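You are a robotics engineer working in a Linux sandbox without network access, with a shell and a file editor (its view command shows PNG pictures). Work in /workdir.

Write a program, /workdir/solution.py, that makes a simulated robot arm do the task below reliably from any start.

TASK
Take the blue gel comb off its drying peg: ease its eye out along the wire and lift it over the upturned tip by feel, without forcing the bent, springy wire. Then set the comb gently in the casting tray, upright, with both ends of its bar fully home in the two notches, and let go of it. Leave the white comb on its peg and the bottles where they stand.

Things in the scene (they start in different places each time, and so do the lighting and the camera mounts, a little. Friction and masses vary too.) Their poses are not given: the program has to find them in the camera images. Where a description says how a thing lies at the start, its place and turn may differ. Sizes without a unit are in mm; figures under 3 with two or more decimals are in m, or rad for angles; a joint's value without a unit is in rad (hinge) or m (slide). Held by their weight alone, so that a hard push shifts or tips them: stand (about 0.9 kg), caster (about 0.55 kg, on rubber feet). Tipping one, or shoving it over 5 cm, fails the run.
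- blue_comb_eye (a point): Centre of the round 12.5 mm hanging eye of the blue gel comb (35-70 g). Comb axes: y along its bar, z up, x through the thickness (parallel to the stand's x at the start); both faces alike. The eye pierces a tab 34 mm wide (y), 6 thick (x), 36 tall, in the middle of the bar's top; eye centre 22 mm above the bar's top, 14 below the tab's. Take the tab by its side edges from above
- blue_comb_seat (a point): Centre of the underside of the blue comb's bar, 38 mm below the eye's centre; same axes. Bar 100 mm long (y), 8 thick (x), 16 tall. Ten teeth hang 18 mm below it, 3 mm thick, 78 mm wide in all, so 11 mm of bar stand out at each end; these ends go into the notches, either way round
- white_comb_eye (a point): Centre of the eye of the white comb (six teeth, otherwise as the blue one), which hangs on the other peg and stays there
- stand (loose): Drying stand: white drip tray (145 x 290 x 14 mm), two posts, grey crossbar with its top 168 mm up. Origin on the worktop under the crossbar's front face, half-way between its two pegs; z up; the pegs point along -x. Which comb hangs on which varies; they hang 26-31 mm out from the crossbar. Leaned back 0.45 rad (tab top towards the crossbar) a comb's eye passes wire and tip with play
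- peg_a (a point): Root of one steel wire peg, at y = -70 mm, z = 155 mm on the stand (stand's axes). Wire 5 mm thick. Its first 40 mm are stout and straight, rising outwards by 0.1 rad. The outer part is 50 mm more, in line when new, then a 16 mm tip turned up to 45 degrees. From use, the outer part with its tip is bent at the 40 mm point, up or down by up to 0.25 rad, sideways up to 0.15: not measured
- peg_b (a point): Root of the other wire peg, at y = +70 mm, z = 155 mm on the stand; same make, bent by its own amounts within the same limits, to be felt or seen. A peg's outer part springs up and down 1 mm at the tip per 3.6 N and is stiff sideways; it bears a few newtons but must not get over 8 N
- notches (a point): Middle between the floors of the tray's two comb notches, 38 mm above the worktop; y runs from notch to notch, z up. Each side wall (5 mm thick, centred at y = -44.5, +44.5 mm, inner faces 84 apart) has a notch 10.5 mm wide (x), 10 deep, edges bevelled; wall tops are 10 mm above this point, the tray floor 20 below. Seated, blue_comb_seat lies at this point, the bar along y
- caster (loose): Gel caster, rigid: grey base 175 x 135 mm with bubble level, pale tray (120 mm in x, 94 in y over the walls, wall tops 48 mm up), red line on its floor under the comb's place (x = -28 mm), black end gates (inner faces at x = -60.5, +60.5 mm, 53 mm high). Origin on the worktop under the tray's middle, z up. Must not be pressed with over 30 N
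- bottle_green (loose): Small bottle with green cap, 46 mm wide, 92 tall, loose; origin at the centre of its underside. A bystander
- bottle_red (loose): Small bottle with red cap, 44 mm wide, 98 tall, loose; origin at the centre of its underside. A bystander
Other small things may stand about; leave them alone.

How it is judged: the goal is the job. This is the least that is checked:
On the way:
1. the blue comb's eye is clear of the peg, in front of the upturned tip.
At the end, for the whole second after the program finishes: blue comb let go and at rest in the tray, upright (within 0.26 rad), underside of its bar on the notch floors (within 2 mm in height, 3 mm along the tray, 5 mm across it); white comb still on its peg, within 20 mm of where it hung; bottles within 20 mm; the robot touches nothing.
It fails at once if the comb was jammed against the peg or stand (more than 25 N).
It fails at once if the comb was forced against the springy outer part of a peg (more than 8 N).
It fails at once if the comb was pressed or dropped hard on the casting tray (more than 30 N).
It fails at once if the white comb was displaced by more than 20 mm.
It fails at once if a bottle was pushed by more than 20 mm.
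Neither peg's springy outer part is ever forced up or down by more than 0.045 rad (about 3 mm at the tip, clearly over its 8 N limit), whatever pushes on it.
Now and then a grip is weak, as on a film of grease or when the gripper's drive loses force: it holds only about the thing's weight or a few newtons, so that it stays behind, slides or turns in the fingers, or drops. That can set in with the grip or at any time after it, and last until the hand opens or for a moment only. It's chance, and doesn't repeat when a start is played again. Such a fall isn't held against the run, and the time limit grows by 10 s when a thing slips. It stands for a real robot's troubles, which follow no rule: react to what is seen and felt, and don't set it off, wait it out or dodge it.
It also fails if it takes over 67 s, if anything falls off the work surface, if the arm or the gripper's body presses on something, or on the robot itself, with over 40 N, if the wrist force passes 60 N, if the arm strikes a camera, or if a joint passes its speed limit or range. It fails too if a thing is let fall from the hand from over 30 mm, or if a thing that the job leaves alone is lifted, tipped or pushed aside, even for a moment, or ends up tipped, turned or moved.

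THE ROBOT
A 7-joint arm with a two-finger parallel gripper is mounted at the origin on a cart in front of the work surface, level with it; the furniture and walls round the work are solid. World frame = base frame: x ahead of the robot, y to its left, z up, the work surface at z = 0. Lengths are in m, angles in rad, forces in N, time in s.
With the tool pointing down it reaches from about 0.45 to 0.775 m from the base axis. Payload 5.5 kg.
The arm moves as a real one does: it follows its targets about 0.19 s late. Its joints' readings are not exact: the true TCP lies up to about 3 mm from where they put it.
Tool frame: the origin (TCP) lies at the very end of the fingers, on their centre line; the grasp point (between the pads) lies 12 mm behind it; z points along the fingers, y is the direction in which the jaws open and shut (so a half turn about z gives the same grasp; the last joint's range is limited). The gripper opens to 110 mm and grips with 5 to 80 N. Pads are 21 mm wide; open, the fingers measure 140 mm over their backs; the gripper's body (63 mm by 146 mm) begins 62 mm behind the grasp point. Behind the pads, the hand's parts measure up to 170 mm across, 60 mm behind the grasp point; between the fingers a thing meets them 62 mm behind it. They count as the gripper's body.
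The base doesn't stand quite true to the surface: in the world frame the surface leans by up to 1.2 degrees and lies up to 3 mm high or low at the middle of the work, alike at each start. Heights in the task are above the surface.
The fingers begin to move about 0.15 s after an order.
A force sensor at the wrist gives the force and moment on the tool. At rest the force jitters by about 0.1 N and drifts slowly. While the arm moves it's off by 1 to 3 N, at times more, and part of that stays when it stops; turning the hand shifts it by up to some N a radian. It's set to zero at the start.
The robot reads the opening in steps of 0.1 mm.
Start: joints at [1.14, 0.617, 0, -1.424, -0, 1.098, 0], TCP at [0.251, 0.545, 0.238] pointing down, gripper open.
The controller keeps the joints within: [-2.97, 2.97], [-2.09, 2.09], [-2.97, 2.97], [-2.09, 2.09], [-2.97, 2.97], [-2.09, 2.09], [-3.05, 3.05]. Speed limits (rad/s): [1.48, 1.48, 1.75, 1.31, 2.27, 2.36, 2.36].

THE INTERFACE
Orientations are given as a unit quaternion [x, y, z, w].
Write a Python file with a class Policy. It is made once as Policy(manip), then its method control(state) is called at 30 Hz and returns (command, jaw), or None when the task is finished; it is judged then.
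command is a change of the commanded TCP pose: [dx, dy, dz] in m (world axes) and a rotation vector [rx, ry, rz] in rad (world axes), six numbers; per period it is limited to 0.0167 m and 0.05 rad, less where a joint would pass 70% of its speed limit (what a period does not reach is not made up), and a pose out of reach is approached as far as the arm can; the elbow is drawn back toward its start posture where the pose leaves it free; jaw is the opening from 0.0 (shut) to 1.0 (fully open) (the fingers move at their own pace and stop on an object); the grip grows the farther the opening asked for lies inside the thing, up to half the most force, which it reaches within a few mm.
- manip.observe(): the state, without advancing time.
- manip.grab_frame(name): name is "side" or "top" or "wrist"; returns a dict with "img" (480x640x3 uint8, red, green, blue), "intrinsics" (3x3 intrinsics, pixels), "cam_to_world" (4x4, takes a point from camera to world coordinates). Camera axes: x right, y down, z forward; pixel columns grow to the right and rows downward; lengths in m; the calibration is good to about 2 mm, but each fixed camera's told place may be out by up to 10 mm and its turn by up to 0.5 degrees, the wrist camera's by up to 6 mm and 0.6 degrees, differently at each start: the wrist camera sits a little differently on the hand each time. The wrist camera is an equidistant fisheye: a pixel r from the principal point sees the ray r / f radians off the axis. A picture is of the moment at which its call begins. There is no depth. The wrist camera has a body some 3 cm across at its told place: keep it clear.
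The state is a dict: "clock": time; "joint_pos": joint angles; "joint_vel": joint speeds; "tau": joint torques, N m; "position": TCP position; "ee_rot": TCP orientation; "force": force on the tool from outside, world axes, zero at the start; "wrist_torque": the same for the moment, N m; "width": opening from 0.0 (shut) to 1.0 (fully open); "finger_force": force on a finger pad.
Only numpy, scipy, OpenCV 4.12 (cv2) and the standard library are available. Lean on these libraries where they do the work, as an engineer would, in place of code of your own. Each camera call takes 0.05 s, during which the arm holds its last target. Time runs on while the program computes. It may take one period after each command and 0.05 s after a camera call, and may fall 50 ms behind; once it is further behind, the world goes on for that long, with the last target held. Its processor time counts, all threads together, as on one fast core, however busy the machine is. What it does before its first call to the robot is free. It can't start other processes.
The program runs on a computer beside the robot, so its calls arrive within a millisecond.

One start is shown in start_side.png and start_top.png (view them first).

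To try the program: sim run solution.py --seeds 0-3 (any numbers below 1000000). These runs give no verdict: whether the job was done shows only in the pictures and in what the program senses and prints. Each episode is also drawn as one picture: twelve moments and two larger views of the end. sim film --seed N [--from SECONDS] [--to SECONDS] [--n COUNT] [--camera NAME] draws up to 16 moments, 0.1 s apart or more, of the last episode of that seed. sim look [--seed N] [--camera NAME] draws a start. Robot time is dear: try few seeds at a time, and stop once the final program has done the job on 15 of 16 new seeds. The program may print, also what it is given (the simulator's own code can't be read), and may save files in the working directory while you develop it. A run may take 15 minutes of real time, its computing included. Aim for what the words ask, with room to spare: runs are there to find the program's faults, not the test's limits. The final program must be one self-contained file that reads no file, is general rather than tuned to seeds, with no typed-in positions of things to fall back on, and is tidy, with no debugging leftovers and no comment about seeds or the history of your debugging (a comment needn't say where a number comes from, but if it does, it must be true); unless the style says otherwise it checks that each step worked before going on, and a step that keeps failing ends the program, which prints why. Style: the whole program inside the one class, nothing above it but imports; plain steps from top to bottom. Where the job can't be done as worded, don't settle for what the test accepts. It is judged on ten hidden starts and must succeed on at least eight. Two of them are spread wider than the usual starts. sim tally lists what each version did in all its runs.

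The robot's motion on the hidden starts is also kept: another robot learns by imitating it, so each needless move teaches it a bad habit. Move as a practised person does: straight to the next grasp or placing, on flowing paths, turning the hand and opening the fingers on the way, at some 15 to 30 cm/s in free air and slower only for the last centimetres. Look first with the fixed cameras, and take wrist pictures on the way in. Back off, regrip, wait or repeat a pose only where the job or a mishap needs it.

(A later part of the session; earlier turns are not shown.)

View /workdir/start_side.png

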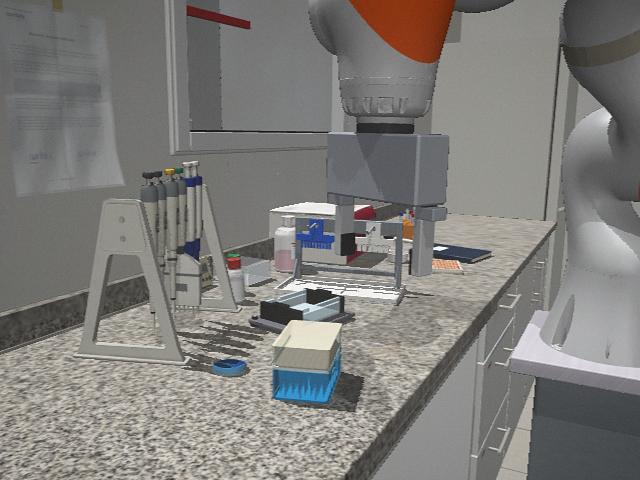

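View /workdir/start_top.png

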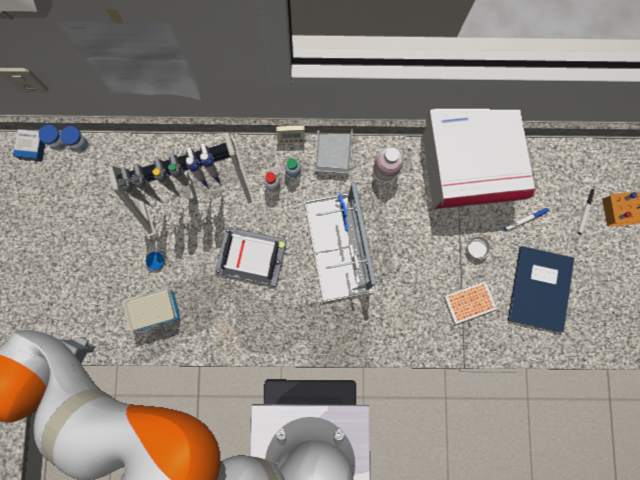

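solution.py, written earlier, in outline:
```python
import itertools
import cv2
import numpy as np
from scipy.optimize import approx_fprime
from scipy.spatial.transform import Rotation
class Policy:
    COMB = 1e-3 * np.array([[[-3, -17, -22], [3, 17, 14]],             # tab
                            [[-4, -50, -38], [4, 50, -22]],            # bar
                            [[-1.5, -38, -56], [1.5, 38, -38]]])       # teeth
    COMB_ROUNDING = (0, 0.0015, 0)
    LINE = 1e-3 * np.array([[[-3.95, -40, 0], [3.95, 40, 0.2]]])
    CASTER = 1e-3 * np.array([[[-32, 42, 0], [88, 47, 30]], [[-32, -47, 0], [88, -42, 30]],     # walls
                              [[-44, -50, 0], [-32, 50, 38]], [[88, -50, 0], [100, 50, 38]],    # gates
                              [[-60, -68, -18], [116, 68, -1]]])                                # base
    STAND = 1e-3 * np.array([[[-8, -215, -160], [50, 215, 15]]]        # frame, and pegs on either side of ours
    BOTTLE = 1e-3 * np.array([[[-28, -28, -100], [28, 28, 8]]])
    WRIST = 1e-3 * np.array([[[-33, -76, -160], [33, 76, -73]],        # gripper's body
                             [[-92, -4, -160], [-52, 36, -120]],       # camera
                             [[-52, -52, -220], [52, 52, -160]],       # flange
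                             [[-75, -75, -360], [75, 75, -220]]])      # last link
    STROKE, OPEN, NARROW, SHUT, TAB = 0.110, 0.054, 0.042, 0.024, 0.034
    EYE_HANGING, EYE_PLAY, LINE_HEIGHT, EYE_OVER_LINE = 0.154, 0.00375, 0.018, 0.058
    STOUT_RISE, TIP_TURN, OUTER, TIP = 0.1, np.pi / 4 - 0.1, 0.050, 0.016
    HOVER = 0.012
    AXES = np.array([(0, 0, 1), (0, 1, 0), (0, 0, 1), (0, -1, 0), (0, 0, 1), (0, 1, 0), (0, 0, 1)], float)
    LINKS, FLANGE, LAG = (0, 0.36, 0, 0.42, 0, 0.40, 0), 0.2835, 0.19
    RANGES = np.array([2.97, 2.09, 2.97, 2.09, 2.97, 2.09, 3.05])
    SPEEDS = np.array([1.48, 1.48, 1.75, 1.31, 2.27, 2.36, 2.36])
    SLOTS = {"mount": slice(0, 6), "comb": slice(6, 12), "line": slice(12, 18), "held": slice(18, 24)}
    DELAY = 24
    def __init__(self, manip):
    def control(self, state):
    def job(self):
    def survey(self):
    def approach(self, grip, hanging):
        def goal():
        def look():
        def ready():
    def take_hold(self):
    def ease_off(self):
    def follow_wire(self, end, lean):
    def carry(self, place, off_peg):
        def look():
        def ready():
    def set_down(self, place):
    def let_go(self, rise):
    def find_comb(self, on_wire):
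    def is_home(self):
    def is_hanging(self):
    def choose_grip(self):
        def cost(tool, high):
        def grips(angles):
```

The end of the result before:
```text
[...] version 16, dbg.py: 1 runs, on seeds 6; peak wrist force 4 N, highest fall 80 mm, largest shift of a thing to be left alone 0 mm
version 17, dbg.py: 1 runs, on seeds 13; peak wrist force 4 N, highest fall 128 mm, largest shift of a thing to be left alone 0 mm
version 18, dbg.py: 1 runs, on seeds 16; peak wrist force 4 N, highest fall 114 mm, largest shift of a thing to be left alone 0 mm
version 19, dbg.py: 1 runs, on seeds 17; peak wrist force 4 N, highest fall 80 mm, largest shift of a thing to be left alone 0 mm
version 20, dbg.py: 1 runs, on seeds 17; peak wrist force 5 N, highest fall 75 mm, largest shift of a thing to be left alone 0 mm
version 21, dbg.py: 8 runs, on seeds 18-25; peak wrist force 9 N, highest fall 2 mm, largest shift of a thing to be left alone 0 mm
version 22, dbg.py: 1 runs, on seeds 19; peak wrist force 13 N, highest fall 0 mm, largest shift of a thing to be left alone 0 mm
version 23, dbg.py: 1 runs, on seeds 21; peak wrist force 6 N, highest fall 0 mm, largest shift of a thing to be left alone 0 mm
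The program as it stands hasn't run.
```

```bash
cd /workdir && ls -lt d | head -14; cat rp2.py; cat a.py; awk 'length>120{print FILENAME": "FNR": "length}' solution.py
```

```text
total 674888
-rw-r--r-- 1 agent agent 32581077 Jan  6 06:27 r16872820.pkl
-rw-r--r-- 1 agent agent 27909443 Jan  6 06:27 r16845772.pkl
-rw-r--r-- 1 agent agent 30704808 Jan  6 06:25 r16748500.pkl
-rw-r--r-- 1 agent agent 34411697 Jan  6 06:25 r16746900.pkl
-rw-r--r-- 1 agent agent 30715699 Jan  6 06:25 r16737797.pkl
-rw-r--r-- 1 agent agent 28856758 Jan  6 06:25 r16737205.pkl
-rw-r--r-- 1 agent agent 30694860 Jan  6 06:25 r16719903.pkl
-rw-r--r-- 1 agent agent 27892499 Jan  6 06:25 r16715649.pkl
-rw-r--r-- 1 agent agent 34419431 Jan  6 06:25 r16707805.pkl
-rw-r--r-- 1 agent agent 32563643 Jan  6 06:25 r16706373.pkl
-rw-r--r-- 1 agent agent 47100305 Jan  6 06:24 r16672599.pkl
-rw-r--r-- 1 agent agent 51037302 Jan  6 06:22 r16576016.pkl
-rw-r--r-- 1 agent agent 55464354 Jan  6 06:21 r16488418.pkl
import pickle,sys,cv2,numpy as np,glob,importlib
np.set_printoptions(precision=3,suppress=True,linewidth=200)
for fn in ['r15225052','r15121756','r15028864','r15016756','r14467161','r15075614','r14466166','r15186720','r14838213']:
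 D=pickle.load(open(f'd/{fn}.pkl','rb'));F=D['frames']
 for mod in sys.argv[1:]:
  Policy=importlib.import_module(mod).Policy
  class M:
    i=0
    def observe(s): return F[s.i][2]
    def grab_frame(s,n): s.i+=1;return F[s.i-1][3]
  p=Policy(M());p.state=F[0][2];p.survey();q=[p.quality];V=[]
  while F[p.manip.i][1]=='approach':
    f=p.snap()
    if p.in_view('comb'): p.see('comb',f,44);V.append(f)
    else: p.see('pads',f,4);q.append(p.quality);p.see('line',f,40)
    q.append(p.quality)
  p.find_wire(V+[p.snap()])
  print(fn,mod[:6],p.bend,'mount',(p.x[:6]*1000).round(1),'tau',p.x[24:]*1000,p.where('line')[:3,3]*1000,(np.array(q)*100).astype(int))
import pickle,sys,cv2,numpy as np
from scipy.spatial.transform import Rotation as Ro
np.set_printoptions(precision=3,suppress=True,linewidth=200)
D=pickle.load(open(sys.argv[1],'rb'))
for a in D['sees']: print(a[7],*a[:5],(a[6][:3,3]*1000).round(1),(Ro.from_matrix(a[6][:3,:3])*(Ro.from_rotvec([np.pi,0,0]) if a[2]=='held' else Ro.identity())).as_euler('xyz'))
if len(sys.argv)>2:
  t0,t1,k=map(float,sys.argv[2].split(','))
  for ph,st,T,z in D['log'][::int(k)]:
    if t0<=st['clock']<=t1: print(ph,round(st['clock'],2),(st['position']*1000).round(1),((T[:3,3]-st['position'])*1000).round(1),(st['force']-z).round(1),round(st['width']*110,1),round(st['finger_force'],1))
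ims=[]
for i,(n,ph,st,f) in enumerate(D['frames']):
    if n=='wrist':
        im=cv2.resize(f['img'][:,:,::-1],(320,240),interpolation=cv2.INTER_AREA);cv2.putText(im,f"{i} {ph} {st['clock']:.1f}",(3,15),0,.5,(0,255,255));ims.append(im)
ims=ims[int(sys.argv[3]) if len(sys.argv)>3 else -48:][:48]
while len(ims)%6: ims.append(ims[0]*0)
cv2.imwrite('m.png',np.vstack([np.hstack(ims[k:k+6]) for k in range(0,len(ims),6)]))
solution.py: 297: 125
solution.py: 580: 121
solution.py: 626: 123
solution.py: 701: 124
solution.py: 868: 121
```

```bash
cd /workdir && cat > rl.py <<'E'
import pickle,sys,cv2,numpy as np,glob,os
np.set_printoptions(precision=2,suppress=True,linewidth=200)
from solution import Policy
fs=sorted(glob.glob('d/*.pkl'),key=os.path.getmtime)[-10:]
for fn in fs:
 D=pickle.load(open(fn,'rb'));F=D['frames']
 for k in (1.5,1.3,1.2):
  Policy.is_red=staticmethod(lambda c,k=k:c[...,0]>k*np.maximum(c[...,1],c[...,2])+10)
  class M:
    i=0
    def observe(s): return F[s.i][2]
    def grab_frame(s,n): s.i+=1;return F[s.i-1][3]
  p=Policy(M());p.state=F[0][2];p.survey();q=[];cur=1;fr=None
  for a in D['sees'][1:]:
    t,ph,name,ok,qq,_,pose,i=a
    if ph not in('approach','take_hold','ease_off','carry') or F[i][3]['img'].shape[0]!=480: continue
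    if i!=cur: p.manip.i=i;fr=p.snap();cur=i
    if name=='held':
        if 'h' not in p.__dict__: p.h=1;p.expect('held',pose,.0015,.02);p.l=0
        p.loosen('held',.001,.02);p.see('held',fr,6)
    elif name=='line':
        if ph=='carry' and not p.l: p.l=1;p.loosen("line", 0.002, (0.004, 0, 0.005))
        p.see('line',fr,40 if ph=='approach' else 20);q.append(p.quality)
    else: p.see(name,fr,26 if name=='pads' else 44)
  print(fn[-12:],k,p.where('line')[:3,3]*1000,np.array(q))
E
python3 rl.py
```

```text
16706373.pkl 1.5 [501.85 177.63  16.35] [1.   1.   1.   1.   1.   1.   1.   1.   1.   1.   0.97 1.   0.98]
16706373.pkl 1.3 [501.84 177.61  16.32] [1.   1.   1.   1.   1.   1.   1.   1.   1.   1.   0.97 1.   0.98]
16706373.pkl 1.2 [501.87 177.69  16.45] [1.   1.   1.   1.   1.   1.   1.   1.   1.   1.   1.   1.   0.98]
16707805.pkl 1.5 [386.16 251.08  17.68] [1. 1. 1. 1. 1. 1. 1. 1. 1.]
16707805.pkl 1.3 [386.16 251.08  17.68] [1. 1. 1. 1. 1. 1. 1. 1. 1.]
16707805.pkl 1.2 [386.16 251.08  17.68] [1. 1. 1. 1. 1. 1. 1. 1. 1.]
16715649.pkl 1.5 [495.1  214.78  15.19] [0.59 0.79 1.   1.   1.   1.   0.77 0.88 0.9  0.93]
16715649.pkl 1.3 [495.   215.27  15.75] [0.8  0.81 1.   1.   1.   1.   0.97 0.95 0.92 0.82]
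16715649.pkl 1.2 [494.92 215.47  16.03] [0.9  0.81 1.   1.   1.   1.   0.98 1.   0.98 0.9 ]
16719903.pkl 1.5 [542.93 284.66  17.15] [1. 1. 1. 1. 1. 1. 1. 1. 1. 1. 1. 1.]
16719903.pkl 1.3 [542.93 284.66  17.15] [1. 1. 1. 1. 1. 1. 1. 1. 1. 1. 1. 1.]
16719903.pkl 1.2 [542.93 284.66  17.15] [1. 1. 1. 1. 1. 1. 1. 1. 1. 1. 1. 1.]
16737205.pkl 1.5 [460.14 112.46  15.75] [1.   1.   1.   1.   1.   1.   1.   1.   0.98 1.  ]
16737205.pkl 1.3 [460.14 112.46  15.75] [1.   1.   1.   1.   1.   1.   1.   1.   0.98 1.  ]
16737205.pkl 1.2 [460.14 112.45  15.74] [1.   1.   1.   1.   1.   1.   1.   1.   0.98 1.  ]
16737797.pkl 1.5 [474.64 175.9   16.15] [1. 1. 1. 1. 1. 1. 1. 1. 1. 1. 1.]
16737797.pkl 1.3 [474.64 175.9   16.15] [1. 1. 1. 1. 1. 1. 1. 1. 1. 1. 1.]
16737797.pkl 1.2 [474.64 175.9   16.15] [1. 1. 1. 1. 1. 1. 1. 1. 1. 1. 1.]
16746900.pkl 1.5 [404.7  252.57  16.74] [1. 1. 1. 1. 1. 1. 1. 1. 1.]
16746900.pkl 1.3 [404.7  252.57  16.74] [1. 1. 1. 1. 1. 1. 1. 1. 1.]
16746900.pkl 1.2 [404.7  252.57  16.74] [1. 1. 1. 1. 1. 1. 1. 1. 1.]
16748500.pkl 1.5 [549.16 233.23  16.95] [1. 1. 1. 1. 1. 1. 1. 1. 1.]
16748500.pkl 1.3 [549.16 233.23  16.95] [1. 1. 1. 1. 1. 1. 1. 1. 1.]
16748500.pkl 1.2 [549.16 233.23  16.95] [1. 1. 1. 1. 1. 1. 1. 1. 1.]
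16845772.pkl 1.5 [495.02 214.89  15.41] [0.61 0.75 1.   1.   1.   1.   0.8  0.9  0.75 0.82]
16845772.pkl 1.3 [494.83 215.37  15.99] [0.78 0.81 1.   1.   1.   1.   0.95 0.98 0.97 0.85]
16845772.pkl 1.2 [494.67 215.54  16.18] [1.   0.87 1.   1.   1.   1.   1.   1.   0.98 0.93]
16872820.pkl 1.5 [501.76 177.68  16.59] [1. 1. 1. 1. 1. 1. 1. 1. 1. 1. 1. 1. 1.]
16872820.pkl 1.3 [501.76 177.68  16.59] [1. 1. 1. 1. 1. 1. 1. 1. 1. 1. 1. 1. 1.]
16872820.pkl 1.2 [501.76 177.68  16.59] [1. 1. 1. 1. 1. 1. 1. 1. 1. 1. 1. 1. 1.]
```

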